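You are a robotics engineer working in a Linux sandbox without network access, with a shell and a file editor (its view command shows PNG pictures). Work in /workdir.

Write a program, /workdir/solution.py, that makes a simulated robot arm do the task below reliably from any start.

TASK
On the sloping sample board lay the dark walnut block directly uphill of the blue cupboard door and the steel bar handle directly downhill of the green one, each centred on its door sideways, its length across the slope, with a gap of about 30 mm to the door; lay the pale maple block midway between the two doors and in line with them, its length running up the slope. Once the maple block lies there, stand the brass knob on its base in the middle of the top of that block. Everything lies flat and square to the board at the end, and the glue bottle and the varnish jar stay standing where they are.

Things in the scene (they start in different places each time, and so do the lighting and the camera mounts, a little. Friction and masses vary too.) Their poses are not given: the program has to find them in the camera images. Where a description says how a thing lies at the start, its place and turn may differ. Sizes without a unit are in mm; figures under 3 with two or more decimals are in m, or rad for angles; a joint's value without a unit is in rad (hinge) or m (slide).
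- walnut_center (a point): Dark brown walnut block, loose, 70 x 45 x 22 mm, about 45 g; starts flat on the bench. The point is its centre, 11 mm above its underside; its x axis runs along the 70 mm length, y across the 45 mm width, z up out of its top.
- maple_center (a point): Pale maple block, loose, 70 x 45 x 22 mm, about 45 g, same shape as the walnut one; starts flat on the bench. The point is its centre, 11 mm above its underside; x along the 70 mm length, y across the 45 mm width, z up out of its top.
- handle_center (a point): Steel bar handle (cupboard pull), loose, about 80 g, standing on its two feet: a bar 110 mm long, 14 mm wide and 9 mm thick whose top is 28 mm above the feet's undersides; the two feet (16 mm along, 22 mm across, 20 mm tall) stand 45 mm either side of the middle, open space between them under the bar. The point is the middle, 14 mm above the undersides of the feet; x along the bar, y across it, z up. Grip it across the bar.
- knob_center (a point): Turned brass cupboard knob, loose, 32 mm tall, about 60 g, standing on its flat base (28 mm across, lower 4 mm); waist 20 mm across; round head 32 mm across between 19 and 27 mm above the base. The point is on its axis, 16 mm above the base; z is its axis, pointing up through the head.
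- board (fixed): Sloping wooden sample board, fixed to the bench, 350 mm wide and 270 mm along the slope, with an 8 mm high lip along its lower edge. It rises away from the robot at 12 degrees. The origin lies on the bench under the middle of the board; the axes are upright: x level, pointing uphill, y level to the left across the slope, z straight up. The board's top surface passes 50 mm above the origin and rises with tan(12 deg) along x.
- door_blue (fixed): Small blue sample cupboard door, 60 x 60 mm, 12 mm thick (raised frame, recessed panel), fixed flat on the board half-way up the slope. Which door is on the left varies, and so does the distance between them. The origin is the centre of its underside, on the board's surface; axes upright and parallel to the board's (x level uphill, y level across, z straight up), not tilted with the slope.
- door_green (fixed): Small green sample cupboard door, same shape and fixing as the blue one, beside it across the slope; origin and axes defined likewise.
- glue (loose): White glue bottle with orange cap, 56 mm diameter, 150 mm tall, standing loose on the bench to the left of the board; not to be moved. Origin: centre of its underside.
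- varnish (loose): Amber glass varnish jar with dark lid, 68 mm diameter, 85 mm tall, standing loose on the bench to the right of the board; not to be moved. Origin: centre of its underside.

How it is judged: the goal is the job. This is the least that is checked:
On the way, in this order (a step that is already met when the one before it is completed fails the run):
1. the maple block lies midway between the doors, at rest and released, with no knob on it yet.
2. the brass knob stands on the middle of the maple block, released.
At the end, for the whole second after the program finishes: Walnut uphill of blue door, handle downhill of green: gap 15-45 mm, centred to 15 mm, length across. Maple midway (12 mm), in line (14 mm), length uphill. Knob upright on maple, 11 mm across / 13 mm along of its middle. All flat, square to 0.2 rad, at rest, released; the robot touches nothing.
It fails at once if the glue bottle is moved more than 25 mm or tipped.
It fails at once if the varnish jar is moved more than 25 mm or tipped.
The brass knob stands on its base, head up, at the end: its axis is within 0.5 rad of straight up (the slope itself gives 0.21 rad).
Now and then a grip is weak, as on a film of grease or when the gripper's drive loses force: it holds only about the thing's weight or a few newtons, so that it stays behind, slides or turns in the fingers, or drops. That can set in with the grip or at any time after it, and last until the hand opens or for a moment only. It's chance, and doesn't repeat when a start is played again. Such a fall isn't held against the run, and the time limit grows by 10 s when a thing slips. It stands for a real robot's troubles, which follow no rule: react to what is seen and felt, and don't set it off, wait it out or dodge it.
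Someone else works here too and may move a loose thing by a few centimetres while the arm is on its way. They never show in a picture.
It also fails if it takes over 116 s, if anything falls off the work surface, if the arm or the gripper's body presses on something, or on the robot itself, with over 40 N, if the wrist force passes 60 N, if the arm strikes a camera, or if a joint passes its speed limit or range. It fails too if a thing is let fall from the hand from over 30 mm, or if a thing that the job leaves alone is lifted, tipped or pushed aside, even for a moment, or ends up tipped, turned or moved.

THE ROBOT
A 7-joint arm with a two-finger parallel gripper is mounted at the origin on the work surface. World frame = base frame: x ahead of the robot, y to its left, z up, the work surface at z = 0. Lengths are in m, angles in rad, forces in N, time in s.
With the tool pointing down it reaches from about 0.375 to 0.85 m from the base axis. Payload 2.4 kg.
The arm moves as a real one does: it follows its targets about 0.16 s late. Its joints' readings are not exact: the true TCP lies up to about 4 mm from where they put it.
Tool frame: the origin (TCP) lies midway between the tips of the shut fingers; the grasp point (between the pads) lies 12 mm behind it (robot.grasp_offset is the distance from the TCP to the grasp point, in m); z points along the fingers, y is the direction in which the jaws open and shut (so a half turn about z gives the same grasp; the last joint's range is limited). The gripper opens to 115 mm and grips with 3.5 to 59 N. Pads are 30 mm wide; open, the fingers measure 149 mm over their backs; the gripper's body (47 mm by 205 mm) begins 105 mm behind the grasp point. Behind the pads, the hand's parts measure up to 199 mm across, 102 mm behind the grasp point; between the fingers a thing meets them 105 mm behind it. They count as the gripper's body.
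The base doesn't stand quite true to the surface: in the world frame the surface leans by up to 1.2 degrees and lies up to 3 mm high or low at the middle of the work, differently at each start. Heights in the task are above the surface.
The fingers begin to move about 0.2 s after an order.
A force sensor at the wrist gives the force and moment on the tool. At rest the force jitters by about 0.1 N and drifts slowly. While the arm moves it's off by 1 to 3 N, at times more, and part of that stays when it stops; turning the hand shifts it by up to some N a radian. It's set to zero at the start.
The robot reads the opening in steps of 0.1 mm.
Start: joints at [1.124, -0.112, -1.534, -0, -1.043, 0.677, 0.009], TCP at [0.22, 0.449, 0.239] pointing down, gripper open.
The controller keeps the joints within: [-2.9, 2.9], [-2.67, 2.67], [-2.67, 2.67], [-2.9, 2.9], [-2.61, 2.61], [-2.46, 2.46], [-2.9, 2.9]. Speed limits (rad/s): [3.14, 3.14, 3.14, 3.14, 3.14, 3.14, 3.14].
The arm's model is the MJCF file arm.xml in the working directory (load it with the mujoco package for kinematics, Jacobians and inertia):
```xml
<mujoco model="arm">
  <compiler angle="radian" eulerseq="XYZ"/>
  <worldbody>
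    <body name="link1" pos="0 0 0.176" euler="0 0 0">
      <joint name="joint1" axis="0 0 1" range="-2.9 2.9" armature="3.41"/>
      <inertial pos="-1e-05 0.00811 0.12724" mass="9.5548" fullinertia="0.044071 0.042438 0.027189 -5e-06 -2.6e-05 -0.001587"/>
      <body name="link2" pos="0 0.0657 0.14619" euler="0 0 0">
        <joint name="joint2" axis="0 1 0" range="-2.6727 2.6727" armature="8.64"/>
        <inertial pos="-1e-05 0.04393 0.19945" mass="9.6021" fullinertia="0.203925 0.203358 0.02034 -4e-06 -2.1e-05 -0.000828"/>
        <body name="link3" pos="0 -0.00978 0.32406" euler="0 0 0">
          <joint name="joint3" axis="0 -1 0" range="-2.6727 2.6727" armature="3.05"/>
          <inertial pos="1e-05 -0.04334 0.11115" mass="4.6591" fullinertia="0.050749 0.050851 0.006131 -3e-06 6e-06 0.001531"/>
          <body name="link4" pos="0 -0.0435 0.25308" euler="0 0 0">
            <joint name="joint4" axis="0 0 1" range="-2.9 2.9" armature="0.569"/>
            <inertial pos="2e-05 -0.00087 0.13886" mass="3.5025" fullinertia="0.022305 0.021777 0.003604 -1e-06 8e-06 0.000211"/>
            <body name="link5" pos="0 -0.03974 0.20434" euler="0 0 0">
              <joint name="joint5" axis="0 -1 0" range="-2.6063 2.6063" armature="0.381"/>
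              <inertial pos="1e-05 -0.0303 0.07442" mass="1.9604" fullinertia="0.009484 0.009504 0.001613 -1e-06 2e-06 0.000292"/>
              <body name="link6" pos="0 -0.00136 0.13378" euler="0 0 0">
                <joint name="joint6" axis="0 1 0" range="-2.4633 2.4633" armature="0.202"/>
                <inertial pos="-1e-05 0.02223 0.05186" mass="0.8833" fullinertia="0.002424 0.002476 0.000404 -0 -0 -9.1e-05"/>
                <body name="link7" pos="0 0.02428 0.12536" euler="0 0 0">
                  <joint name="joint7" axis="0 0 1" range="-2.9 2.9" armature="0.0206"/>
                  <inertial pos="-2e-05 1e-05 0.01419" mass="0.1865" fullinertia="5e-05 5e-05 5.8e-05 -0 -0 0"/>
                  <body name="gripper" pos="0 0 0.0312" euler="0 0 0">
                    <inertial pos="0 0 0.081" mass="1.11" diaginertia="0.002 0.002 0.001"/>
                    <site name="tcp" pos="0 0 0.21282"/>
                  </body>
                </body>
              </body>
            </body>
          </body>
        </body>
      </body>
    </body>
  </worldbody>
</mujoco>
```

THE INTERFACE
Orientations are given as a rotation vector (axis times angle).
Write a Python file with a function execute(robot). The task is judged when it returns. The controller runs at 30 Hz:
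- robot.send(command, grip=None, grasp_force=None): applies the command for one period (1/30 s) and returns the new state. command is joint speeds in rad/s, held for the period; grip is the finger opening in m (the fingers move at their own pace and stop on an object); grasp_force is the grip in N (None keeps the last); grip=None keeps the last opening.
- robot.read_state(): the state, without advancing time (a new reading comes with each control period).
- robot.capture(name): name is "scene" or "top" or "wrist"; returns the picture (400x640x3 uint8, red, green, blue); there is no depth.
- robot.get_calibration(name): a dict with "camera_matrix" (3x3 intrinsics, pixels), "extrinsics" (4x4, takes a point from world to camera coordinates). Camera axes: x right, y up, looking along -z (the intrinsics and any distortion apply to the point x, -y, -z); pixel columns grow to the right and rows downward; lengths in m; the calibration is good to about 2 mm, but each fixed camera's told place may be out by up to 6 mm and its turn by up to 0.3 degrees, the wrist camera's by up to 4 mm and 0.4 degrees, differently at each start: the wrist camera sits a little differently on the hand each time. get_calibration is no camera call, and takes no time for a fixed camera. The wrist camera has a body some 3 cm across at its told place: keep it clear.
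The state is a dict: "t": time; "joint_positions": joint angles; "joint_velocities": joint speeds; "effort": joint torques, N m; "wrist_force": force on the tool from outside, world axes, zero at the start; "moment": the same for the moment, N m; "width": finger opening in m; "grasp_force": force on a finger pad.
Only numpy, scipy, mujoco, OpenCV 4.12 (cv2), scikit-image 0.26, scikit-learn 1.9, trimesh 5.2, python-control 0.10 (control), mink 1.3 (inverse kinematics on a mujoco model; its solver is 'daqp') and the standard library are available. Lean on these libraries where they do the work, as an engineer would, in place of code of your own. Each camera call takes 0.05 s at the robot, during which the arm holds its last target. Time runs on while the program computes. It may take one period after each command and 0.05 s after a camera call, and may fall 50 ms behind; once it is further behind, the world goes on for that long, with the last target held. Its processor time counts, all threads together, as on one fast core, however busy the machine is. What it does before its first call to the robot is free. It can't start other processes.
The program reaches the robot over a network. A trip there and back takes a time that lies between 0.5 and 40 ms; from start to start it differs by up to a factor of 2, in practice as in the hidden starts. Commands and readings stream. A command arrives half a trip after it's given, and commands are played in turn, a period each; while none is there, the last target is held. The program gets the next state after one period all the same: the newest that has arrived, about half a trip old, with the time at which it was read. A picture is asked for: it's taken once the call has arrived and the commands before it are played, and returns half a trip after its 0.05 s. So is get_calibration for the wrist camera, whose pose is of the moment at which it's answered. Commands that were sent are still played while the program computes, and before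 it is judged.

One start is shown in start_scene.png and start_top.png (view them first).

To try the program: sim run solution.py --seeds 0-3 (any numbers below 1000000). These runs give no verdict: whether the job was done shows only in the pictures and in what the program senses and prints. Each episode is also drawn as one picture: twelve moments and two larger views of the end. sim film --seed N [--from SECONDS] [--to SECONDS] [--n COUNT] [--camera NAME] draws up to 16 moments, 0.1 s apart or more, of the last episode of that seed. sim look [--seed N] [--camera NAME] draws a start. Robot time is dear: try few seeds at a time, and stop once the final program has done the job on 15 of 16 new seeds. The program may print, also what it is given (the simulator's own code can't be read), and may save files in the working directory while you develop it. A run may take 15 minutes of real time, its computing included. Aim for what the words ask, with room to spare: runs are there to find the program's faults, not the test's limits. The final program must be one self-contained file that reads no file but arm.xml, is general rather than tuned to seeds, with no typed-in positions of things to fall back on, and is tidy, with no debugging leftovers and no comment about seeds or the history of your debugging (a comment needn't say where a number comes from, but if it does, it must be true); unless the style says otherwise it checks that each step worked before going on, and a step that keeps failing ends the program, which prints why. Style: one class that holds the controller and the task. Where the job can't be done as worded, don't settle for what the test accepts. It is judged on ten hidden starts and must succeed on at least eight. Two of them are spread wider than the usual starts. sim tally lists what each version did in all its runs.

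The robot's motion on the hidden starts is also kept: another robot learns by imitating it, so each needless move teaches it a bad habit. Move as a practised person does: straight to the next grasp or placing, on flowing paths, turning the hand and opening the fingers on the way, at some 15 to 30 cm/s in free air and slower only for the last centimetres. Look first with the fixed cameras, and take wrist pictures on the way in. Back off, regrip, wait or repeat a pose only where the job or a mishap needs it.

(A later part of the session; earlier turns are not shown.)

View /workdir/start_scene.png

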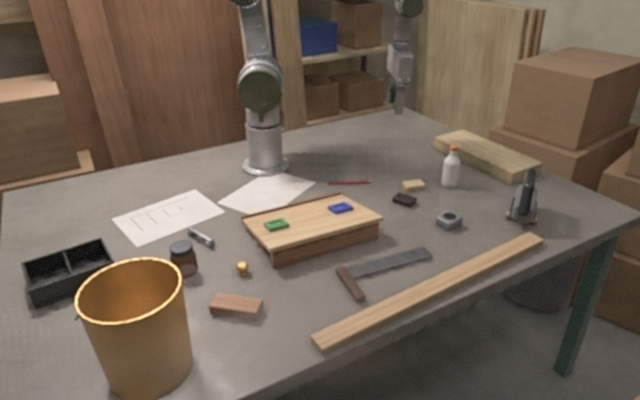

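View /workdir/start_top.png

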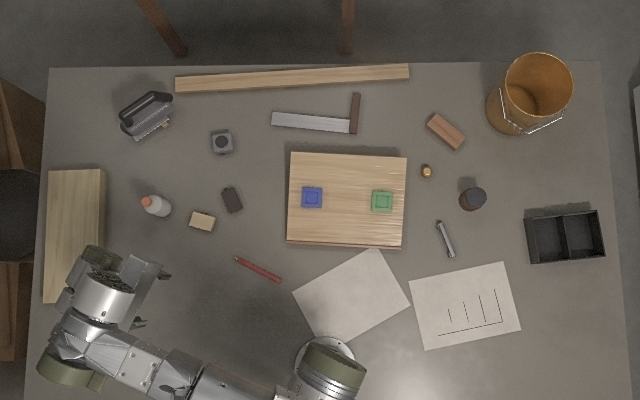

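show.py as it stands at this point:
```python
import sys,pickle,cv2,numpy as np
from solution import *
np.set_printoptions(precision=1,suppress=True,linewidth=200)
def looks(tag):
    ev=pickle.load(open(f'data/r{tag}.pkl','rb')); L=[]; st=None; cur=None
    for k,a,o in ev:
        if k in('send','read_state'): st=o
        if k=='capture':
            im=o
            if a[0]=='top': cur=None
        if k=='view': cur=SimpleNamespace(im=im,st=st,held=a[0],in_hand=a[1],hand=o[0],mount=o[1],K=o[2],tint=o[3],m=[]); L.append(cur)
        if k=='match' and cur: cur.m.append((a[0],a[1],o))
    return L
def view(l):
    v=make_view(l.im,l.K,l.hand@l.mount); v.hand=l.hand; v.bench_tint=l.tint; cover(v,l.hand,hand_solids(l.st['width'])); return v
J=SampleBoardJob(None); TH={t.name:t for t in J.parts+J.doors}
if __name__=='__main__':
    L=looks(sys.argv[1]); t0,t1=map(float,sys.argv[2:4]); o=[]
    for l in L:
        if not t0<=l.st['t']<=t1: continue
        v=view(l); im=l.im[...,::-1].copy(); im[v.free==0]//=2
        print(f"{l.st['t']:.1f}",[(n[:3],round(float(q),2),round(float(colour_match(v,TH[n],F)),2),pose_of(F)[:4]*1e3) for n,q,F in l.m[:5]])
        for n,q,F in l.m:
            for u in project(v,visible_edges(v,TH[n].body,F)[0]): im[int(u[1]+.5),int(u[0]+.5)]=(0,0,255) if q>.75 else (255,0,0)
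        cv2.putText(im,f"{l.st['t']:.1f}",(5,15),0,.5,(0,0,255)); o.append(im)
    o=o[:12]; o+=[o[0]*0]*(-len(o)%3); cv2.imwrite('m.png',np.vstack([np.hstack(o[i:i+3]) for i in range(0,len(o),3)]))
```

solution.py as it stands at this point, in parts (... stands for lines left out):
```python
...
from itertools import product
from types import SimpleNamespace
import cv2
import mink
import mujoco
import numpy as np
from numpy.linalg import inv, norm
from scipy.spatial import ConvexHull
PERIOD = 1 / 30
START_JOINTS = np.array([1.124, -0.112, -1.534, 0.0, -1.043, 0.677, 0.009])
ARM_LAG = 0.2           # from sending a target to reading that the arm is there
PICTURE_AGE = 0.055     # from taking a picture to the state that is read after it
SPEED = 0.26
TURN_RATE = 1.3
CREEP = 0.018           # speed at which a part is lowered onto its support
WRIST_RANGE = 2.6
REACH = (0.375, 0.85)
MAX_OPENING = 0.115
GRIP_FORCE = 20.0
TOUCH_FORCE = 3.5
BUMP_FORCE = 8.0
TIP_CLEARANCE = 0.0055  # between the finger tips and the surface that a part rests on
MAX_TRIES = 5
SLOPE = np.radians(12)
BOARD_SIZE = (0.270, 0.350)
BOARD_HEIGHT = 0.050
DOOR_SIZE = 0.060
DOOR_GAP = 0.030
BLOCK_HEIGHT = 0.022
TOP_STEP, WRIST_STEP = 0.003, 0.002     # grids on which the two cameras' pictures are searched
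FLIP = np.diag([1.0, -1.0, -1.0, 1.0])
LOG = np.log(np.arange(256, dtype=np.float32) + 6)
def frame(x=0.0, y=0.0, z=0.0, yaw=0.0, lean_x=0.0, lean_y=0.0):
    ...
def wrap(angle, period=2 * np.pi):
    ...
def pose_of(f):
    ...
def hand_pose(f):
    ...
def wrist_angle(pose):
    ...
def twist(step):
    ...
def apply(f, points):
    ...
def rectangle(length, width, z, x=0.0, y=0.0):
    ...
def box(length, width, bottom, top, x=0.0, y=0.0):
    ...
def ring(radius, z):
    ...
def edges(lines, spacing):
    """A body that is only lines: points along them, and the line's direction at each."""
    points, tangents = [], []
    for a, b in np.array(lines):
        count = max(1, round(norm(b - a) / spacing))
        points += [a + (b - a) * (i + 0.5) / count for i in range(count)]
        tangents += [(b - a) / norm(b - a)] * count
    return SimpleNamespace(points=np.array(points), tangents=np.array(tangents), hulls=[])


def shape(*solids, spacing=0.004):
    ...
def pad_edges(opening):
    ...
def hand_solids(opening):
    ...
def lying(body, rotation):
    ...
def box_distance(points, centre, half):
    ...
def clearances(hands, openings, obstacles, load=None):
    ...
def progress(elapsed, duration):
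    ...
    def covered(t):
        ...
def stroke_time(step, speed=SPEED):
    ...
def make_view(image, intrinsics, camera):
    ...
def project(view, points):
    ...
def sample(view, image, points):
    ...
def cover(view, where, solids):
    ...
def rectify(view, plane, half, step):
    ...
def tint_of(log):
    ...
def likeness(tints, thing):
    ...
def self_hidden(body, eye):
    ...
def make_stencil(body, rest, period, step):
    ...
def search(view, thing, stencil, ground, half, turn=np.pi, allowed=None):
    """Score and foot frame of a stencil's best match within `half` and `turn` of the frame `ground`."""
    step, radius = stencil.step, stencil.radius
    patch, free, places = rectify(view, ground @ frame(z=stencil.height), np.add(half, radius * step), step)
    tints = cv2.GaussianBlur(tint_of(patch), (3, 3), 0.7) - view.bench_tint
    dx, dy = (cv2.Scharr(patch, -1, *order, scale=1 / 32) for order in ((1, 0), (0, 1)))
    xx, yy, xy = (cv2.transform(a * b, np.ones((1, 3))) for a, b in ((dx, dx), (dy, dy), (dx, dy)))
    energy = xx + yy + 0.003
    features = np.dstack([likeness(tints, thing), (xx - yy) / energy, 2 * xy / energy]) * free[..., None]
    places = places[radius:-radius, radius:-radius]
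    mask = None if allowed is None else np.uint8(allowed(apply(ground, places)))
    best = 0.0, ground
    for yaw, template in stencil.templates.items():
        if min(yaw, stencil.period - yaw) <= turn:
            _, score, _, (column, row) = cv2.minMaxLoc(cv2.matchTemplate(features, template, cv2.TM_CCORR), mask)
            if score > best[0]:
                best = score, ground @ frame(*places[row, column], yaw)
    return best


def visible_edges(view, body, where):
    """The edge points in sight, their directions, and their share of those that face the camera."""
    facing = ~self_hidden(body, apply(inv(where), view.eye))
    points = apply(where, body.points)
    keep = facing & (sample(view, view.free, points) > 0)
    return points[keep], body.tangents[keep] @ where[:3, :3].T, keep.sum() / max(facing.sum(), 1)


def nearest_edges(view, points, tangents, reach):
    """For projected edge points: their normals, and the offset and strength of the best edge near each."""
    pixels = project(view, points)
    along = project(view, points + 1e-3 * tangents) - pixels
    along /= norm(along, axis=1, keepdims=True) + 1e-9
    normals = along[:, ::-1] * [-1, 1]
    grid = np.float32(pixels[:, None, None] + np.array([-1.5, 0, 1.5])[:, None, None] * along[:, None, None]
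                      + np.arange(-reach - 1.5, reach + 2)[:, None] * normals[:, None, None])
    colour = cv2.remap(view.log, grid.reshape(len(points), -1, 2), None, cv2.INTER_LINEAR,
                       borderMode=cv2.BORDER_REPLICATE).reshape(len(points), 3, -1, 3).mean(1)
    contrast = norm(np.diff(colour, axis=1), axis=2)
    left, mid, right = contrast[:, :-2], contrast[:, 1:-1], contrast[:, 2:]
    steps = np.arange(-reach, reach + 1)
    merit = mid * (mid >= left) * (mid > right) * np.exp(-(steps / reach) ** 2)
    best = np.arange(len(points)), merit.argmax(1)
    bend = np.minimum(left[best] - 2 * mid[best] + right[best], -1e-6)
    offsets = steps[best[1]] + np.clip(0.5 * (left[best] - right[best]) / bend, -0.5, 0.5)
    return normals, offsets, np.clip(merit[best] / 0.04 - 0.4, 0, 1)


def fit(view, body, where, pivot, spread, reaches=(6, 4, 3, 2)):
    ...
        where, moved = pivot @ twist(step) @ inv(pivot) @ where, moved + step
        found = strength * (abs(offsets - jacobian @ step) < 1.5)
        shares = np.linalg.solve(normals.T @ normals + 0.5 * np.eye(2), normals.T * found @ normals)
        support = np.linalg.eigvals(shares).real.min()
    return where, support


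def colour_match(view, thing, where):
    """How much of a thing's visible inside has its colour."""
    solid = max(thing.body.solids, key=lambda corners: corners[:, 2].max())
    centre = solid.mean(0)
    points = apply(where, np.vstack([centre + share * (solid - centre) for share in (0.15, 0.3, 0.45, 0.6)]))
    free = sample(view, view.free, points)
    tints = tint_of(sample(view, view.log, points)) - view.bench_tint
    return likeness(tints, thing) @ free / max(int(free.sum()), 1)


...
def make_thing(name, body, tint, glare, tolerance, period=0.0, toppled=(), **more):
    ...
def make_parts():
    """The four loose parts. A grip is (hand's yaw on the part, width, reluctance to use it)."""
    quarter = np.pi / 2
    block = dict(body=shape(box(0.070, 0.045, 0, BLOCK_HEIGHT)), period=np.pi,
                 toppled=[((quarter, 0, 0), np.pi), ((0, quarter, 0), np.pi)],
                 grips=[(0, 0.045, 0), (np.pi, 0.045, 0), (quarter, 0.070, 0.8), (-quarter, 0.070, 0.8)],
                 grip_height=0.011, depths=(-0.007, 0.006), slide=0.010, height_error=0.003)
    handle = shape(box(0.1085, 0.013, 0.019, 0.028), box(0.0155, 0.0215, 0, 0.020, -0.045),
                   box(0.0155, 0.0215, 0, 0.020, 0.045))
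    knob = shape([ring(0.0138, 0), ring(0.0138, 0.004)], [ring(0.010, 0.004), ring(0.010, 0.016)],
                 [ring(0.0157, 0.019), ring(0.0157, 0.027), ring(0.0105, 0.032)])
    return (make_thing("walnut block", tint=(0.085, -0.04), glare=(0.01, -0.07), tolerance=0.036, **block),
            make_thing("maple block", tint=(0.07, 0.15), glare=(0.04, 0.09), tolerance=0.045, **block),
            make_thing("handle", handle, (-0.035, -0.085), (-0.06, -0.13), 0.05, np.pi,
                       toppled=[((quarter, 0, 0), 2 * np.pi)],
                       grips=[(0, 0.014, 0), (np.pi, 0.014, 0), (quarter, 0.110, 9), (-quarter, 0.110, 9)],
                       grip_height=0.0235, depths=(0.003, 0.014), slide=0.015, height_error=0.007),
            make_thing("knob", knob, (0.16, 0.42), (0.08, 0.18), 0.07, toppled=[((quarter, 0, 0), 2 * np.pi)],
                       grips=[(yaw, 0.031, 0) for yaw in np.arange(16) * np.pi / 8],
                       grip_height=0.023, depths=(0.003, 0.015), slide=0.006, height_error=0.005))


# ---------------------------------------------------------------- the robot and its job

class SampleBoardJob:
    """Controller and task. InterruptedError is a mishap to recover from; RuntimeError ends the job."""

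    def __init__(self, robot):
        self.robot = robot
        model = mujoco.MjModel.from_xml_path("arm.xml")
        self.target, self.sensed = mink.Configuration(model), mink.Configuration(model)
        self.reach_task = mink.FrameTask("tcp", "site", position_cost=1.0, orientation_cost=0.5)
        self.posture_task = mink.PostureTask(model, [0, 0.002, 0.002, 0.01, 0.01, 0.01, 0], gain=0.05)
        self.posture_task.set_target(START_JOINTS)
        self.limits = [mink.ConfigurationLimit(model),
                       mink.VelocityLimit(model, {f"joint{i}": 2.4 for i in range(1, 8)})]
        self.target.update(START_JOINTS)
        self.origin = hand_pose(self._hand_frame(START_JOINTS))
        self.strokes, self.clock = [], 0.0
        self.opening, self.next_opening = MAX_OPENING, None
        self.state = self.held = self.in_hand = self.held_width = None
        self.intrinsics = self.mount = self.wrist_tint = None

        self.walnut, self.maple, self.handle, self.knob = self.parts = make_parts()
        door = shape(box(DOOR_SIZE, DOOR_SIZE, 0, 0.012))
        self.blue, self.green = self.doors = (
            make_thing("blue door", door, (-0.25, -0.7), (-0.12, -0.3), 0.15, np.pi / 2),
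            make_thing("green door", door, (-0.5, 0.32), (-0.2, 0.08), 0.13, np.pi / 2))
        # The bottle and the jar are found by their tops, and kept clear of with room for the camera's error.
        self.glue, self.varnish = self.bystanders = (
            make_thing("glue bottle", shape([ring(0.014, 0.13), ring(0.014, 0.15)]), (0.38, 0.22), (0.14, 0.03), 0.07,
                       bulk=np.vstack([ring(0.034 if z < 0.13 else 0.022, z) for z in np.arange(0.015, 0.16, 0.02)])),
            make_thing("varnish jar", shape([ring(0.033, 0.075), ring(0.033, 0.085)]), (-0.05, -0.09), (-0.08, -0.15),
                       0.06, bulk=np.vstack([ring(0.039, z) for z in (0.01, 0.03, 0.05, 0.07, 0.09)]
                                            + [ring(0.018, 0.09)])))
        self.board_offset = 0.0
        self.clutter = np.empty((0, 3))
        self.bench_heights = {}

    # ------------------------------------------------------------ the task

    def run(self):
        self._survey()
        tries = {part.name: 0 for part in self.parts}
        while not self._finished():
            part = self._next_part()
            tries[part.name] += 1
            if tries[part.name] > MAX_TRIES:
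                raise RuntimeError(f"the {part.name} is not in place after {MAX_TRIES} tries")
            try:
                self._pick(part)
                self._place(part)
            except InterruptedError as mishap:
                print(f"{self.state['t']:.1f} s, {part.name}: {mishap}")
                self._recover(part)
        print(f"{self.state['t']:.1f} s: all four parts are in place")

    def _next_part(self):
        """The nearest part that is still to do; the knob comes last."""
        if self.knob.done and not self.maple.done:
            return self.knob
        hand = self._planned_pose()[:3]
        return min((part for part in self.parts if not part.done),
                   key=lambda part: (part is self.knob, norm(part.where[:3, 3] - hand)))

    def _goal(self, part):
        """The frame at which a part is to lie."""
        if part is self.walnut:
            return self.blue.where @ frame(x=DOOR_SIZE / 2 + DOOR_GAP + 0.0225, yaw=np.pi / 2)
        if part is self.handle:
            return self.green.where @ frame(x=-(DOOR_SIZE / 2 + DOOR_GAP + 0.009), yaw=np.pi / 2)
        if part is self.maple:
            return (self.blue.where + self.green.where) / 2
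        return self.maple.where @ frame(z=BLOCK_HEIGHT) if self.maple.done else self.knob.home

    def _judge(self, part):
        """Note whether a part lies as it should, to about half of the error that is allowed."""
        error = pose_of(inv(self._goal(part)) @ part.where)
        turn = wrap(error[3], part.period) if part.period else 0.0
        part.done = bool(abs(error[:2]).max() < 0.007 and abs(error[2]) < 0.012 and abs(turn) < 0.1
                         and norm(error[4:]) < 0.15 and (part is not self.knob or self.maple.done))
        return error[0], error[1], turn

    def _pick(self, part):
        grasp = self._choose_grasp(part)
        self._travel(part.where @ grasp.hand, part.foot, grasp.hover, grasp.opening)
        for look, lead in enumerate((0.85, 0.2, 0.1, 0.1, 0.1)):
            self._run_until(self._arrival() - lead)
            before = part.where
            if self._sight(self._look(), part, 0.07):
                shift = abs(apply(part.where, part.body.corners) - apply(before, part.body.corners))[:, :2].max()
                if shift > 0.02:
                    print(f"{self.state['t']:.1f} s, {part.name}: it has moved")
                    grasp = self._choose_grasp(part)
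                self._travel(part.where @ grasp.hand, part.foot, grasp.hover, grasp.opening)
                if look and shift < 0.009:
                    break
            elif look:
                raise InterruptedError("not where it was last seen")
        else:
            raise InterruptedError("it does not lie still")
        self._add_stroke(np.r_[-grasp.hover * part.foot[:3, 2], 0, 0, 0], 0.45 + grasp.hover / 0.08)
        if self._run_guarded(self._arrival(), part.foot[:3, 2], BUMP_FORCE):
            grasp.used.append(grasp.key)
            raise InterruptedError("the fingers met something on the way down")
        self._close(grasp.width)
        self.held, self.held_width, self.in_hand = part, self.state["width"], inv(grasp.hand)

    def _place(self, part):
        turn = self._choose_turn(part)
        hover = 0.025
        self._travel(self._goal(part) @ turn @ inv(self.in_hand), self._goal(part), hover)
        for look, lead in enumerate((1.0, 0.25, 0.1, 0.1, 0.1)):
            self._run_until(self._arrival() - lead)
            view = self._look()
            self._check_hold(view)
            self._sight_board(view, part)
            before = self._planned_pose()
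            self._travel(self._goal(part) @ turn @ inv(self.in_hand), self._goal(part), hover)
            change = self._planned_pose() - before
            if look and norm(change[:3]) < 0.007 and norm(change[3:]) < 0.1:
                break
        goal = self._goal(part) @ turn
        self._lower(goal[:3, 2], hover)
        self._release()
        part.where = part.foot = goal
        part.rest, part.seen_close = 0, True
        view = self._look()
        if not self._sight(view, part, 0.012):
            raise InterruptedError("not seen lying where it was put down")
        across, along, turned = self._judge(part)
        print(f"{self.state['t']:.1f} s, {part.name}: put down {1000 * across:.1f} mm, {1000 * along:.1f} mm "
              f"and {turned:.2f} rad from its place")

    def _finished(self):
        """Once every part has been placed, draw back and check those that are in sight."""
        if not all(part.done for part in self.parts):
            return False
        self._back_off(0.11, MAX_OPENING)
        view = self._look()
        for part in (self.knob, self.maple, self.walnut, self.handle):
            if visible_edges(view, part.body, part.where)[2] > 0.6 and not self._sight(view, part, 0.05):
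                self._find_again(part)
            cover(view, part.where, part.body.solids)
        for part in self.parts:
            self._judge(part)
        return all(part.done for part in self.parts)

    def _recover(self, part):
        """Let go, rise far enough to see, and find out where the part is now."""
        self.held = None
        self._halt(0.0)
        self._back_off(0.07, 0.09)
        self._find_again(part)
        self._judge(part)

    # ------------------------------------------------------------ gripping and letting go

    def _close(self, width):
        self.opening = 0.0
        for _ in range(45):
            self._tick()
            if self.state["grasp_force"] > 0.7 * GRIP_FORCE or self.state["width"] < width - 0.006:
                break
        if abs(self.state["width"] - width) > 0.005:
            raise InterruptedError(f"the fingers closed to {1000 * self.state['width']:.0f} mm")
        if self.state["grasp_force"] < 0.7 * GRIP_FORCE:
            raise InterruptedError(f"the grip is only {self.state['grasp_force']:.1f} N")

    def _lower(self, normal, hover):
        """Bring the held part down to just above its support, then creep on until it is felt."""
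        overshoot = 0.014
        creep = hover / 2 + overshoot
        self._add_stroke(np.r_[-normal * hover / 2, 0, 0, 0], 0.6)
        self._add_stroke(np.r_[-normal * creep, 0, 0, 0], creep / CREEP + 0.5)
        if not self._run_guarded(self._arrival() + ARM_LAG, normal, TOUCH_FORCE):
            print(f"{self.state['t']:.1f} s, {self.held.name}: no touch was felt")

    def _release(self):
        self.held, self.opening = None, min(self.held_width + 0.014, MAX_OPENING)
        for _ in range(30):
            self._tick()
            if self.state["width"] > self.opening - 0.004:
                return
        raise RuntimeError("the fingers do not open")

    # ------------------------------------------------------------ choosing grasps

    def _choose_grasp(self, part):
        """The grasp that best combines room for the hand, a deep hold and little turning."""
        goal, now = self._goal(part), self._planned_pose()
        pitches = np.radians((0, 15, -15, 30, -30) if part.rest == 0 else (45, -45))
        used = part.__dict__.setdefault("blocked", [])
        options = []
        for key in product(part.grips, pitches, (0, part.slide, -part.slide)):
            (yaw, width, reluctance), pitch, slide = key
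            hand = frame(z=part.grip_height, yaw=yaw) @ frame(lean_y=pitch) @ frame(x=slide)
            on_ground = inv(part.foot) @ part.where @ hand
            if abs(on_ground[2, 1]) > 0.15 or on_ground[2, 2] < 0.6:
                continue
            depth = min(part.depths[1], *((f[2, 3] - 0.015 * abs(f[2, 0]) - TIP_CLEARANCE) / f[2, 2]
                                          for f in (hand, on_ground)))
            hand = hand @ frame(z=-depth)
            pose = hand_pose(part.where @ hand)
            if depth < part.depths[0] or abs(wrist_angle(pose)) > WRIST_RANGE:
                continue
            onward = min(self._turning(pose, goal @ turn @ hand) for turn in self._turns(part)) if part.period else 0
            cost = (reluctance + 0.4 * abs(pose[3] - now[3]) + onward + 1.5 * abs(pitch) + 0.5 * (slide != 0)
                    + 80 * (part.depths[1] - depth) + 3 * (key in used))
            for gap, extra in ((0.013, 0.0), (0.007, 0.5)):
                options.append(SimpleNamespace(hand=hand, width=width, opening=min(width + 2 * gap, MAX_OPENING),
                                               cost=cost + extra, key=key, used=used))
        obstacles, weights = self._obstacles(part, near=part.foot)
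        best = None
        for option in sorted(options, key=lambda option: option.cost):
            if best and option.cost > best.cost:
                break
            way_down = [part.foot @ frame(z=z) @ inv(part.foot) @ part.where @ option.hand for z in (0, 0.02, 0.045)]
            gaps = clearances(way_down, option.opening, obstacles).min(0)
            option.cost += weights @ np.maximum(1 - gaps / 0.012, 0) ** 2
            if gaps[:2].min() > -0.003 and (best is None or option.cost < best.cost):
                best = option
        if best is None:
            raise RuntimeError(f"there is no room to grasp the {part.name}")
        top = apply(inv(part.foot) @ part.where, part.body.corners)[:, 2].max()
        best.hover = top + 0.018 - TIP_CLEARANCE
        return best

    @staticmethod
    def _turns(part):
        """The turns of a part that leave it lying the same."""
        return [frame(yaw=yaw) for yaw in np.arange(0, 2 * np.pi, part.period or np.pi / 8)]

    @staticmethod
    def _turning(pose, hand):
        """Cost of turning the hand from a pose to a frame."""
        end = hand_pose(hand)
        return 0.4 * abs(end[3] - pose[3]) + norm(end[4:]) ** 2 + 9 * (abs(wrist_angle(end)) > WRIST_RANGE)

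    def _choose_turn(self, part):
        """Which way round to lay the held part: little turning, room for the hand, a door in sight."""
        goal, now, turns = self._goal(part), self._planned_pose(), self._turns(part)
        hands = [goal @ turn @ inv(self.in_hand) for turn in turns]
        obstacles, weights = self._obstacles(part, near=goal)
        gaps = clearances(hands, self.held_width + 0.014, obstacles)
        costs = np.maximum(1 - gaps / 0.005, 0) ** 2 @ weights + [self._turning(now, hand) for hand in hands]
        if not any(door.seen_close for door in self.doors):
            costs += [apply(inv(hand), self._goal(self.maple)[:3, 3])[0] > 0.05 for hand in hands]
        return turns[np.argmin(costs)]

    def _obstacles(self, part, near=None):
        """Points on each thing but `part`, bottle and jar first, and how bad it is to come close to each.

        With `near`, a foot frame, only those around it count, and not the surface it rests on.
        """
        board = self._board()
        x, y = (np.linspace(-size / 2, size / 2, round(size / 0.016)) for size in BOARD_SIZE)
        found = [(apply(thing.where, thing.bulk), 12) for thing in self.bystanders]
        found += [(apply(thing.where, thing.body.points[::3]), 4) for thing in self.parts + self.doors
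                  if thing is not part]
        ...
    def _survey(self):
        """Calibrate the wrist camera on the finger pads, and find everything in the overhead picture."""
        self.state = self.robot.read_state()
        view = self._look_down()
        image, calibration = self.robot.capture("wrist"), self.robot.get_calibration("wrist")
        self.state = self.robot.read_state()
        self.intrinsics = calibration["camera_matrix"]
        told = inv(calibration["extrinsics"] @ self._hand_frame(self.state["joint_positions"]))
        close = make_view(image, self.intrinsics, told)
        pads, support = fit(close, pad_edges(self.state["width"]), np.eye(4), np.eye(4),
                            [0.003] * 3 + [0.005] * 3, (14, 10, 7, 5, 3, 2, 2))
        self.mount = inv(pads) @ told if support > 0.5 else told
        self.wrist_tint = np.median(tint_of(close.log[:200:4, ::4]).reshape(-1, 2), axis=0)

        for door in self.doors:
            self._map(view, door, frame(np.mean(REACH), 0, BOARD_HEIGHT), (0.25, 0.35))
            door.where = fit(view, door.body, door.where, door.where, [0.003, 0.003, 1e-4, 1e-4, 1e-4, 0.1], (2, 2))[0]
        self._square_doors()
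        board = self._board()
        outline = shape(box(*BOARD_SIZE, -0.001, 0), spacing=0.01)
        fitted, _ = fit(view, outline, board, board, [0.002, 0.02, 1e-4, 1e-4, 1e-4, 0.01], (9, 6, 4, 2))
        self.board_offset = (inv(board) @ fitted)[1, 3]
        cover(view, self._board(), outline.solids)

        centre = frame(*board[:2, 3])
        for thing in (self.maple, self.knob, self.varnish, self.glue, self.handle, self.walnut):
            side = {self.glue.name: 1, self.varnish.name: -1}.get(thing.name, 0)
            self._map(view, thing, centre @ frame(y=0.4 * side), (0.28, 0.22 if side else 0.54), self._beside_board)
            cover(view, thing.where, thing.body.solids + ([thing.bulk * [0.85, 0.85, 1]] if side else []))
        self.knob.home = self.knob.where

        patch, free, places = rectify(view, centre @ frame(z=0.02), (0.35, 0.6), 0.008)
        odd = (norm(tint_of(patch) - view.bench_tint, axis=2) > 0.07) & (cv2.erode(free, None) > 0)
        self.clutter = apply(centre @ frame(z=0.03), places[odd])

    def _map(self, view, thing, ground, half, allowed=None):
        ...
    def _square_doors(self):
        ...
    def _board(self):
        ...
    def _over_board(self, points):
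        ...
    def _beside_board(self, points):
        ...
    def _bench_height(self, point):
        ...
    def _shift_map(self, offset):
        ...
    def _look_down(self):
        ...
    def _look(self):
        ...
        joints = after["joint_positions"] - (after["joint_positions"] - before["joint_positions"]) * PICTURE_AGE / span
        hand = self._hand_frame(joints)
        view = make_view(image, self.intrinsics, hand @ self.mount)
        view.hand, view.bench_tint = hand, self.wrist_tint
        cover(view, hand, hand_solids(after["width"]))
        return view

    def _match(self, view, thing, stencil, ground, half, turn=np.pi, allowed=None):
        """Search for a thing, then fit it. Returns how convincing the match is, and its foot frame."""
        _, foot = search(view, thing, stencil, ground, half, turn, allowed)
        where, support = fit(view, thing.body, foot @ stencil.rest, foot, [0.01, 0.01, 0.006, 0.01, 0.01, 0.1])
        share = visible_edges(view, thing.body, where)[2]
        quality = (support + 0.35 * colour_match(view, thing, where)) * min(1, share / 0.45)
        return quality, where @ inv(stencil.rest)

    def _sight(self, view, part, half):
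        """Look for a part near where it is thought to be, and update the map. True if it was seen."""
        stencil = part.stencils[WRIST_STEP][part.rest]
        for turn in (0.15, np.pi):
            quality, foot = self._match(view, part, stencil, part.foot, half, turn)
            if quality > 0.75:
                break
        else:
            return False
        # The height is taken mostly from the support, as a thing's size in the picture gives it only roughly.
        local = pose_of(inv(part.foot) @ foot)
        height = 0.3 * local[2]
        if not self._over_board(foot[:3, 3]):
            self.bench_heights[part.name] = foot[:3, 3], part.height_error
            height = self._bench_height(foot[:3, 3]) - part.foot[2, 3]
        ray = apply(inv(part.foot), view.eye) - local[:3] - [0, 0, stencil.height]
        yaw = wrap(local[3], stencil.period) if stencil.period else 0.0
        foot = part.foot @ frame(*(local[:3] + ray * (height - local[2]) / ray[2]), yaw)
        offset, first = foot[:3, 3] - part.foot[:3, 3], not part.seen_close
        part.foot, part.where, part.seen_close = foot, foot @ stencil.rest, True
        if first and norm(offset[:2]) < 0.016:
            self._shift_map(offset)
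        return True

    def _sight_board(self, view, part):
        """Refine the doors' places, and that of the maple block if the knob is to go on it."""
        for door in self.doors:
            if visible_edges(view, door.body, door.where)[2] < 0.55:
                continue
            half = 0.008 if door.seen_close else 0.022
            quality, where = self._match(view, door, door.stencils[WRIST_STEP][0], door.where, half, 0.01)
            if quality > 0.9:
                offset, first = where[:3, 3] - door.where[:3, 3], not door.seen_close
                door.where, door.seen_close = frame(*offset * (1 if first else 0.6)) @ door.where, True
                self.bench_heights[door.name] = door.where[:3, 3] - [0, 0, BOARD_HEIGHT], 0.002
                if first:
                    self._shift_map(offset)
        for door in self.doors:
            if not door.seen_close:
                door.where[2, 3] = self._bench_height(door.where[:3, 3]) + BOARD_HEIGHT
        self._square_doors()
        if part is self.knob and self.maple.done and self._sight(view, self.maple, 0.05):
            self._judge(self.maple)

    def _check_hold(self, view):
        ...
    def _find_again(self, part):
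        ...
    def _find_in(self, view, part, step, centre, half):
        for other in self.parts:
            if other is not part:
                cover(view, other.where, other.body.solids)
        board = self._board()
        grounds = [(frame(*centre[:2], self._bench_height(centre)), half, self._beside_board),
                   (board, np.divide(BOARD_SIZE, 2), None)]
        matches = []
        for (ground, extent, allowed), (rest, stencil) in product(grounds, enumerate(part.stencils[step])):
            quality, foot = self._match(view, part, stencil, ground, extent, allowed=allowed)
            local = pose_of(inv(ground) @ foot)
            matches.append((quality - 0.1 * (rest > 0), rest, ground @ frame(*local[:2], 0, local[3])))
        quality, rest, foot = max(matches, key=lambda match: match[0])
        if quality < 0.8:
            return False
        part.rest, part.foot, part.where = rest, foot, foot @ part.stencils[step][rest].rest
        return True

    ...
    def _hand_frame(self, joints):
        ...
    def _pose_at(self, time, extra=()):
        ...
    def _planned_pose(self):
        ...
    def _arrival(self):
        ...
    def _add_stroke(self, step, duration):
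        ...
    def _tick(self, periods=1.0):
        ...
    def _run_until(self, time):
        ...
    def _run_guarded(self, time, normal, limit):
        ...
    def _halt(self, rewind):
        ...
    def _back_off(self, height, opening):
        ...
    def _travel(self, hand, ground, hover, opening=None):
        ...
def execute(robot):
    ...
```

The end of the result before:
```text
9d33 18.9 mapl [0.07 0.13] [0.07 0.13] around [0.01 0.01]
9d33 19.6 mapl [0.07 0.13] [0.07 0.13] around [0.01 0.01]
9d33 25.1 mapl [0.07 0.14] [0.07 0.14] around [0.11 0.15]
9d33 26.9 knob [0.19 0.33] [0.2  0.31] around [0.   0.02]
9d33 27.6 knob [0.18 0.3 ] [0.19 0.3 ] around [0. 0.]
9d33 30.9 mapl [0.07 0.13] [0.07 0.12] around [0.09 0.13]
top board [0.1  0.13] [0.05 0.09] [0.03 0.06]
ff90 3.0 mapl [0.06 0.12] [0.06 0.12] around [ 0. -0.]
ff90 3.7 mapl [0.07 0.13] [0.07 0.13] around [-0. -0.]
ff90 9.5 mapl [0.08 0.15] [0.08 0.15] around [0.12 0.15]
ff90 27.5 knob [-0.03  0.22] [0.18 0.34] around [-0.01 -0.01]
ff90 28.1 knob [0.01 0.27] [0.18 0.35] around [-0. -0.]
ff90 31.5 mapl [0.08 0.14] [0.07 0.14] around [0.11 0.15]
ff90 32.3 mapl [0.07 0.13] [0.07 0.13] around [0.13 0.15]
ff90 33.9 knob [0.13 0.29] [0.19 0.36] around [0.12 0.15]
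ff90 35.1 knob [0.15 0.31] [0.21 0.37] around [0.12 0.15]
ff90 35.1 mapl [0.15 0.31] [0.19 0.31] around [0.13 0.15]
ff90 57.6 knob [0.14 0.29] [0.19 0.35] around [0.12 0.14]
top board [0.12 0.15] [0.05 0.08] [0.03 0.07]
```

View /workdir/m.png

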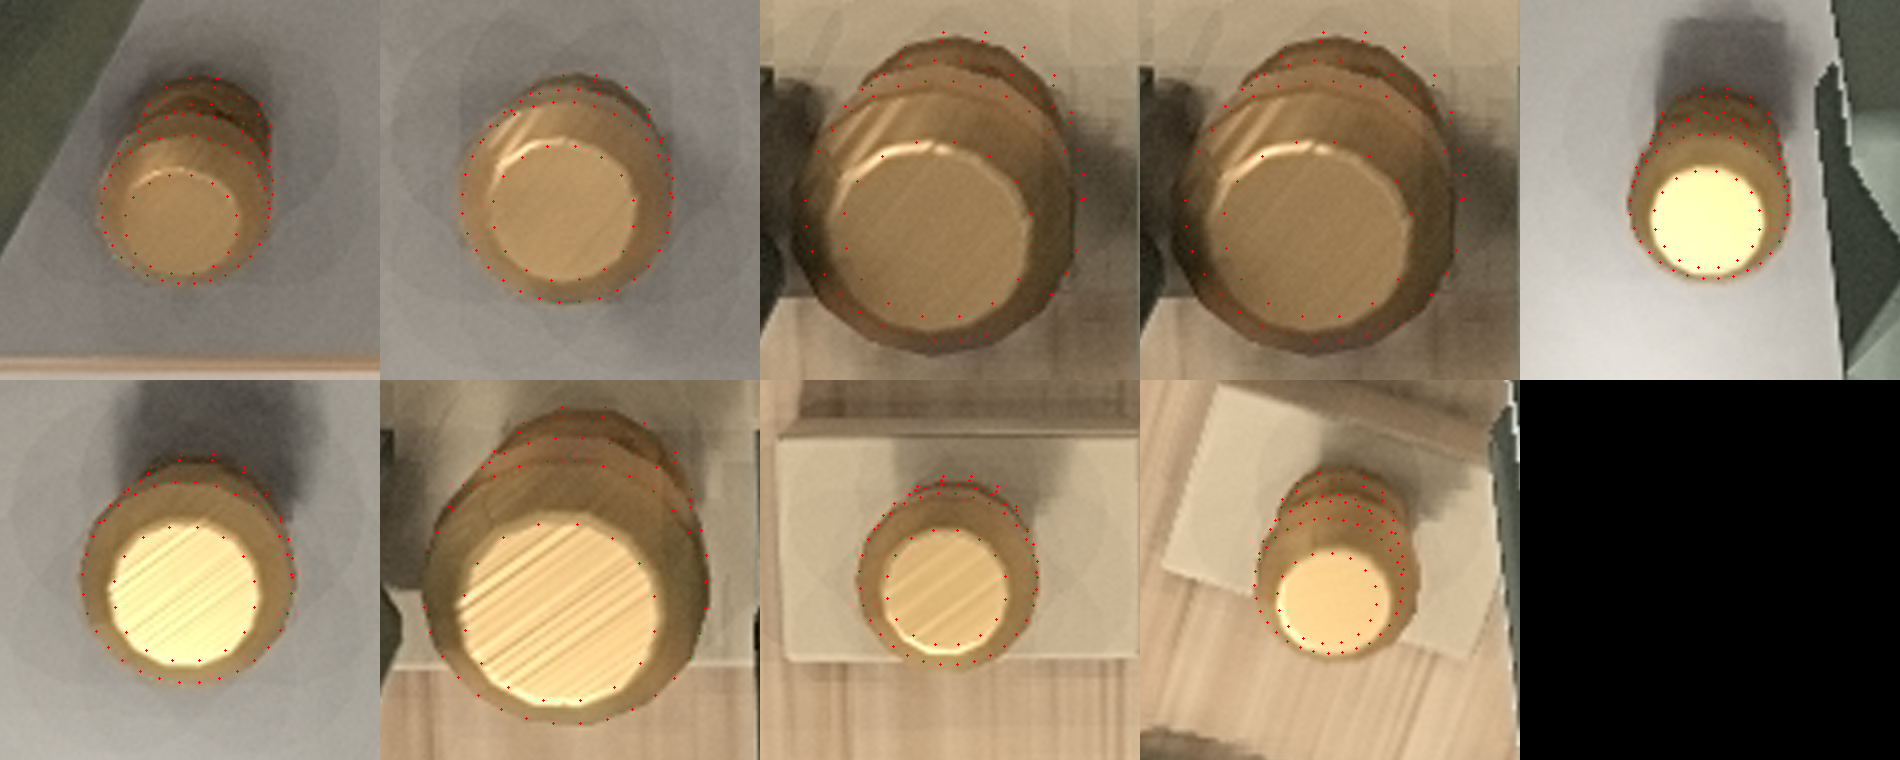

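```bash
cd /workdir; python - <<'E'
s=open('solution.py').read()
a=s.index('def nearest_edges');b=s.index('def colour_match')
s=s[:a]+'''def profiles(view, points, tangents, reach):
    """The normals of projected edges, and the change of colour at each pixel step along them."""
    pixels = project(view, points)
    along = project(view, points + 1e-3 * tangents) - pixels
    along /= norm(along, axis=1, keepdims=True) + 1e-9
    normals = along[:, ::-1] * [-1, 1]
    grid = np.float32(pixels[:, None, None] + np.array([-1.5, 0, 1.5])[:, None, None] * along[:, None, None]
                      + np.arange(-reach - 1.5, reach + 2)[:, None] * normals[:, None, None])
    colour = cv2.remap(view.log, grid.reshape(len(points), -1, 2), None, cv2.INTER_LINEAR,
                       borderMode=cv2.BORDER_REPLICATE).reshape(len(points), 3, -1, 3).mean(1)
    return normals, np.diff(colour, axis=1)


def common_offsets(normals, changes, reach):
    """Offsets along the normals from the one shift in the picture that puts most points on edges."""
    contrast, recolour = norm(changes, axis=2), norm(tint_of(changes), axis=2)
    votes = cv2.blur(contrast / (contrast + 0.06) + recolour / (recolour + 0.02), (3, 1))
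    shifts = np.mgrid[-reach:reach + 1, -reach:reach + 1].reshape(2, -1)
    shifts = shifts[:, norm(shifts, axis=0) <= reach]
    offsets = normals @ shifts
    score = np.take_along_axis(votes, offsets.round().astype(int) + reach + 1, axis=1).mean(0)
    return offsets[:, np.argmax(score - 0.03 * (norm(shifts, axis=0) / reach) ** 2)], np.ones(len(normals))


def nearest_offsets(changes, reach):
    """Offset along its normal, and strength, of the best edge near each point."""
    contrast = norm(changes, axis=2)
    left, mid, right = contrast[:, :-2], contrast[:, 1:-1], contrast[:, 2:]
    steps = np.arange(-reach, reach + 1)
    merit = mid * (mid >= left) * (mid > right) * np.exp(-(steps / reach) ** 2)
    best = np.arange(len(mid)), merit.argmax(1)
    bend = np.minimum(left[best] - 2 * mid[best] + right[best], -1e-6)
    offsets = steps[best[1]] + np.clip(0.5 * (left[best] - right[best]) / bend, -0.5, 0.5)
    return offsets, np.clip(merit[best] / 0.03 - 0.5, 0, 1)


def on_outline(view, body, where, points):
    """Which points show on the outline of one of the body's solids, rather than inside it."""
    pixels, out = project(view, points), np.full(len(points), not body.solids)
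    for solid in body.solids:
        sides = ConvexHull(project(view, apply(where, solid))).equations
        out |= abs((pixels @ sides[:, :2].T + sides[:, 2]).max(1)) < 0.7
    return out


def fit(view, body, where, pivot, spread, reaches=(10, 4, 3, 2)):
    """Pull a body's edges onto those in the picture: first all together, then each to its nearest.

    `spread` is how far off `where` may be along and about the axes of `pivot`. Returns the frame
    and its support: the share of the visible edges found, in the direction in which that is least.
    """
    spread, moved = np.array(spread), np.zeros(6)
    for index, reach in enumerate(reaches):
        points, tangents, _ = visible_edges(view, body, where)
        if len(points) < 12:
            return where, 0.0
        normals, changes = profiles(view, points, tangents, reach)
        offsets, strength = nearest_offsets(changes, reach) if index else common_offsets(normals, changes, reach)
        counts = np.where(on_outline(view, body, where, points), 1.0, 0.3)
        depth = points @ view.matrix[2, :3] + view.matrix[2, 3]
        sideways = np.sum(normals * project(view, points), axis=1)
        slope = (normals @ view.matrix[:2, :3] - np.outer(sideways, view.matrix[2, :3])) / depth[:, None]
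        slope = slope @ pivot[:3, :3]
        jacobian = np.c_[slope, np.cross(apply(inv(pivot), points), slope)]
        step = np.zeros(6)
        for scale in (reach, reach / 2, reach / 3, reach / 3):
            weight = 0.2 * counts * strength / (1 + ((offsets - jacobian @ step) / scale) ** 2) ** 2
            step = np.linalg.solve(jacobian.T * weight @ jacobian + np.diag(spread ** -2),
                                   jacobian.T @ (weight * offsets) - moved / spread ** 2)
        where, moved = pivot @ twist(step) @ inv(pivot) @ where, moved + step
    found = counts * strength * (abs(offsets - jacobian @ step) < 1.5)
    shares = np.linalg.solve(normals.T * counts @ normals + 0.5 * np.eye(2), normals.T * found @ normals)
    return where, np.linalg.eigvals(shares).real.min()


'''+s[b:]
s=s.replace("tangents=np.array(tangents), hulls=[])","tangents=np.array(tangents), solids=[], hulls=[])")
s=s.replace("(14, 10, 7, 5, 3, 2, 2))","(16, 7, 5, 3, 2, 2))")
s=s.replace('''[ring(0.0138, 0), ring(0.0138, 0.004)], [ring(0.010, 0.004), ring(0.010, 0.016)],
                 [ring(0.0157, 0.019), ring(0.0157, 0.027), ring(0.0105, 0.032)])''','''[ring(0.014, 0), ring(0.014, 0.004)], [ring(0.016, 0.019), ring(0.016, 0.027), ring(0.0112, 0.032)])''')
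s=s.replace("knob, (0.16, 0.42), (0.08, 0.18), 0.07,","knob, (0.2, 0.37), (0.02, 0.24), 0.07,")
s=s.replace("tint=(0.07, 0.15), glare=(0.04, 0.09), tolerance=0.045","tint=(0.065, 0.145), glare=(0.04, 0.09), tolerance=0.037")
s=s.replace("energy = xx + yy + 0.003","energy = xx + yy + 0.0015")
a=s.index('    def _match');b=s.index('    def _sight(')
s=s[:a]+'''    @staticmethod
    def _match(view, thing, stencil, foot):
        """Fit a thing from a guess of its foot frame. Returns how convincing that is, and the frame."""
        where, support = fit(view, thing.body, foot @ stencil.rest, foot, [0.01, 0.01, 0.004, 0.01, 0.01, 0.08])
        share = visible_edges(view, thing.body, where)[2]
        quality = (support + 0.35 * colour_match(view, thing, where)) * min(1, share / 0.45)
        return quality, where @ inv(stencil.rest)

    def _track(self, view, thing, half):
        """The best match of a thing: where it was last seen or, failing that, within `half` of there."""
        stencil, best = thing.stencils[WRIST_STEP][thing.rest], (0.0, thing.foot)
        if thing.seen_close:
            best = self._match(view, thing, stencil, thing.foot)
        for turn in (0.15, np.pi):
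            if best[0] > 0.9:
                break
            match = self._match(view, thing, stencil, search(view, thing, stencil, thing.foot, half, turn)[1])
            if match[0] > best[0] + 0.15:
                best = match
        return best

'''+s[b:]
s=s.replace('''        for turn in (0.15, np.pi):
            quality, foot = self._match(view, part, stencil, part.foot, half, turn)
            if quality > 0.75:
                break
        else:
            return False
''','''        quality, foot = self._track(view, part, half)
        if quality < 0.7:
            return False
''')
s=s.replace('''            half = 0.008 if door.seen_close else 0.022
            quality, where = self._match(view, door, door.stencils[WRIST_STEP][0], door.where, half, 0.01)
''','''            quality, where = self._track(view, door, 0.022)
''')
s=s.replace("quality, foot = self._match(view, part, stencil, ground, extent, allowed=allowed)","quality, foot = self._match(view, part, stencil, search(view, part, stencil, ground, extent, allowed=allowed)[1])")
open('solution.py','w').write(s)
E
cat > t10.py <<'E'
from show import *
import time
np.set_printoptions(precision=1,suppress=True,linewidth=200)
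cv2.setNumThreads(1)
rng=np.random.default_rng(0)
for tag in sys.argv[1:]:
    L=looks(tag); 
    # reference poses with the time span in which they hold
    R=[]
    for n in TH:
        ms=[(l.st['t'],q,F) for l in L for m,q,F in l.m if m==n and q>.8]
        ht=[l.st['t'] for l in L if l.held==n]
        if 'door' in n: spans=[(0,99)]
        else: spans=[(0,ht[0]-.1),(ht[1]+.1,ht[2]-.1 if len(ht)>2 else 44)]
        for a,b in spans:
            c=[(q,F) for t,q,F in ms if a<=t<=b]
            if not c: c=[(q,F) for l in L for m,q,F in l.m if m==n and a<l.st['t']<b][:1]
            F=max(c,key=lambda x:x[0])[1].copy(); F[:3,3]=np.median([f[:3,3] for _,f in c],0); R.append((n,a,b,F))
    for n,a,b,F in R:
        th=TH[n]; res=[]; T=[]
        for l in L:
            if not a<=l.st['t']<=b: continue
            v=view(l)
            if l.held: cover(v,l.hand@l.in_hand,TH[l.held].body.solids)
            if visible_edges(v,th.body,F)[2]<.55: continue
            for close in(1,1,0,0):
                th.seen_close=close; d=rng.uniform(-1,1,4)*([.004,.004,.003,.04] if close else [.015,.015,.005,.08]); th.foot=F@frame(*d); th.rest=0
                t0=time.time(); q,G=J._track(v,th,.022 if 'door' in n else .05); T.append(time.time()-t0); e=pose_of(inv(F)@G)
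                res.append((q,norm(e[:2])*1e3,e[2]*1e3,l.st['t'],close))
        r=np.array(res); bad=r[(r[:,0]<.7)|(r[:,1]>4.5)]
        print(tag,n.ljust(13),len(r),'q',np.percentile(r[:,0],[0,10,50])*100,'xy',np.percentile(r[:,1],[50,90,100]),'z',np.percentile(r[:,2],[0,50,100]),'ms',np.percentile(T,[50,100])*1e3,[(round(x[0],2),round(x[1]),round(x[3],1),int(x[4])) for x in bad.tolist()][:6])
    for l in L:
        if l.held:
            v=view(l); th=TH[l.held]; pivot=l.hand@frame(z=.012)
            w,s=fit(v,th.body,l.hand@l.in_hand,pivot,[0.004, 0.001, 0.004, 0.005, 0.06, 0.01])
            e=inv(pivot)@w@inv(l.hand@l.in_hand)@pivot
            print('   held',l.held,round(l.st['t'],1),e[:3,3]*1e3,cv2.Rodrigues(e[:3,:3])[0].ravel()*1e3,round(s,2),round(visible_edges(v,th.body,w)[2],2))
E
OMP_NUM_THREADS=1 python t10.py 9d33 ff90
```

```text
9d33 walnut block  8 q [122.7 122.8 124.6] xy [0.6 0.7 0.7] z [-3.  -0.1  0.7] ms [ 6.5 11.4] []
9d33 walnut block  16 q [ 39.1  45.7 104.5] xy [3.5 7.  7.4] z [-3.1 -0.2  4.3] ms [10.5 71. ] [(0.46, 5, 15.1, 1), (1.15, 7, 15.1, 1), (0.46, 5, 15.1, 0), (0.39, 7, 15.1, 0), (0.92, 7, 30.9, 1), (0.95, 7, 30.9, 1)]
9d33 maple block   12 q [125.2 126.3 130.2] xy [0.8 3.8 4.1] z [-1.7  0.   1.2] ms [ 6.8 13.3] []
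9d33 maple block   20 q [52.7 67.8 88.2] xy [ 0.6  9.  56.2] z [-2.2 -0.8  4.3] ms [62.3 69.6] [(0.72, 53, 33.3, 0), (0.53, 56, 33.3, 0), (0.67, 0, 34.4, 1), (0.7, 0, 34.4, 1), (0.68, 1, 34.4, 0), (0.68, 1, 34.4, 0)]
9d33 handle        8 q [75.5 75.7 81. ] xy [2.1 2.4 2.5] z [-4.4  0.1  1.2] ms [78.5 84.4] []
9d33 handle        20 q [21.6 30.  94.9] xy [ 2.6 38.7 44. ] z [-5.   0.4  4.1] ms [ 8.4 77.6] [(0.33, 41, 23.5, 0), (0.3, 38, 23.5, 0), (0.48, 25, 31.7, 0), (0.22, 44, 31.7, 0), (0.3, 38, 34.4, 0), (0.51, 28, 34.4, 0)]
9d33 knob          8 q [115.2 115.2 120.1] xy [0.8 1.7 2.6] z [-3.  -0.8  3.2] ms [4.9 6. ] []
9d33 knob          8 q [121.1 122.4 124.3] xy [1.2 1.5 1.5] z [0.3 1.3 3.2] ms [4.8 6. ] []
9d33 blue door     16 q [ 78.8 119.8 123.5] xy [ 2.4  3.2 11.7] z [-2.1 -0.3  1.8] ms [ 5.4 29.4] [(0.79, 12, 34.4, 0)]
9d33 green door    40 q [ 88.3  97.2 111.2] xy [5.5 6.8 7.4] z [-4.2 -0.6  2.5] ms [ 7.  30.6] [(1.1, 7, 2.8, 1), (1.07, 7, 2.8, 1), (1.07, 7, 2.8, 0), (1.1, 7, 2.8, 0), (1.06, 5, 15.1, 1), (1.06, 5, 15.1, 1)]
   held walnut block 6.9 [ 1.1 -0.5 -1.6] [ -0.4 -39.3   3.1] 0.87 0.78
   held walnut block 7.7 [ 1.2 -0.5 -1.9] [ -0.5 -39.7   3.3] 0.88 0.79
   held handle 15.1 [-1.6 -0.  -0.3] [-0.  -8.3  2.6] 0.74 0.53
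   held handle 15.9 [-1.6  0.  -0.5] [  0.  -10.6   3. ] 0.8 0.54
   held maple block 22.7 [ 0.7 -0.5 -3.3] [-0.2 -7.8  1.3] 0.84 0.78
   held maple block 23.5 [ 0.2 -0.4 -2.5] [-0.2 14.6  2. ] 0.57 0.78
   held knob 30.9 [-1.3 -0.3 -0.6] [ -0.  -15.4   0. ] 0.83 0.68
   held knob 31.7 [-1.3 -0.3 -0.6] [ -0.  -15.4   0. ] 0.85 0.68
ff90 walnut block  8 q [101.5 104.5 110.3] xy [0.7 1.4 1.5] z [-4.5 -1.7 -0.2] ms [ 7.  10.9] []
ff90 walnut block  20 q [113.  114.1 127.7] xy [1.1 1.7 1.8] z [-3.6  0.4  3.3] ms [ 6.7 10.3] []
ff90 maple block   8 q [120. 125. 132.] xy [0.5 0.9 1.3] z [-2.3  0.1  2.4] ms [ 6.7 10.6] []
ff90 maple block   60 q [58.1 69.6 99.8] xy [1.4 2.5 4. ] z [-4.7 -0.6  3.4] ms [ 9.7 67.3] [(0.64, 2, 33.9, 1), (0.64, 1, 33.9, 1), (0.7, 1, 33.9, 0), (0.58, 1, 33.9, 0), (0.66, 1, 38.9, 1), (0.63, 1, 41.1, 1)]
ff90 handle        8 q [80.6 82.2 95. ] xy [3.2 5.3 5.6] z [-3.6 -2.5  4.4] ms [46.4 89. ] [(0.83, 5, 11.0, 0), (0.88, 6, 11.0, 0)]
ff90 handle        24 q [ 74.3  76.7 103.1] xy [ 1.3 12.  12.9] z [-4.5 -1.1  2.9] ms [13.2 85.4] [(0.75, 13, 35.1, 0), (0.74, 12, 35.1, 0), (0.76, 12, 35.3, 0), (0.79, 11, 35.3, 0)]
ff90 knob          16 q [109.6 111.9 119.5] xy [0.9 1.4 1.5] z [-1.7  0.4  2.3] ms [5.1 6.6] []
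ff90 knob          28 q [ 80.7 113.1 123. ] xy [1.3 2.5 4.6] z [-3.5 -0.5  2.8] ms [ 5.  11.7] [(0.81, 5, 37.4, 0)]
ff90 blue door     64 q [ 76.8  92.7 121.4] xy [0.8 1.7 5. ] z [-3.9  0.   3.3] ms [ 7.3 32.1] [(1.14, 5, 7.1, 0)]
ff90 green door    68 q [ 73.6  93.8 124. ] xy [ 1.   3.3 22.5] z [-6.6  0.3  5.3] ms [ 7.6 33.1] [(0.96, 11, 9.5, 0), (1.13, 5, 42.5, 0), (0.74, 13, 49.8, 0), (0.74, 22, 49.8, 0)]
   held maple block 7.1 [ 0.7 -0.1  0.5] [ -0.1 -12.    0.4] 0.77 0.67
   held maple block 7.8 [0.1 0.2 1.5] [ 0.1  2.9 -1.8] 0.75 0.66
   held handle 15.1 [ 0.1  0.3 -1.5] [-0.  14.5  1.3] 0.65 0.55
   held handle 15.9 [-0.   0.3 -1.6] [ 0.1  1.6 -0.7] 0.8 0.55
   held walnut block 22.8 [ 1.7 -0.  -2.1] [ 0.1  7.4 -0.7] 0.89 0.69
   held walnut block 23.6 [ 1.4 -0.  -2.6] [-0.  -9.9  0.2] 0.93 0.67
   held knob 31.5 [-0.7 -0.1  0.2] [-0.1 -7.4  0.1] 0.88 0.7
   held knob 32.3 [-0.9 -0.1  0.5] [ -0.  -12.8   0.1] 0.81 0.7
   held handle 38.9 [-0.4  0.1  1.8] [0.1 4.6 1. ] 0.85 0.55
   held handle 39.3 [-0.5  0.2 -0.3] [0.1 9.6 1.3] 0.65 0.55
```

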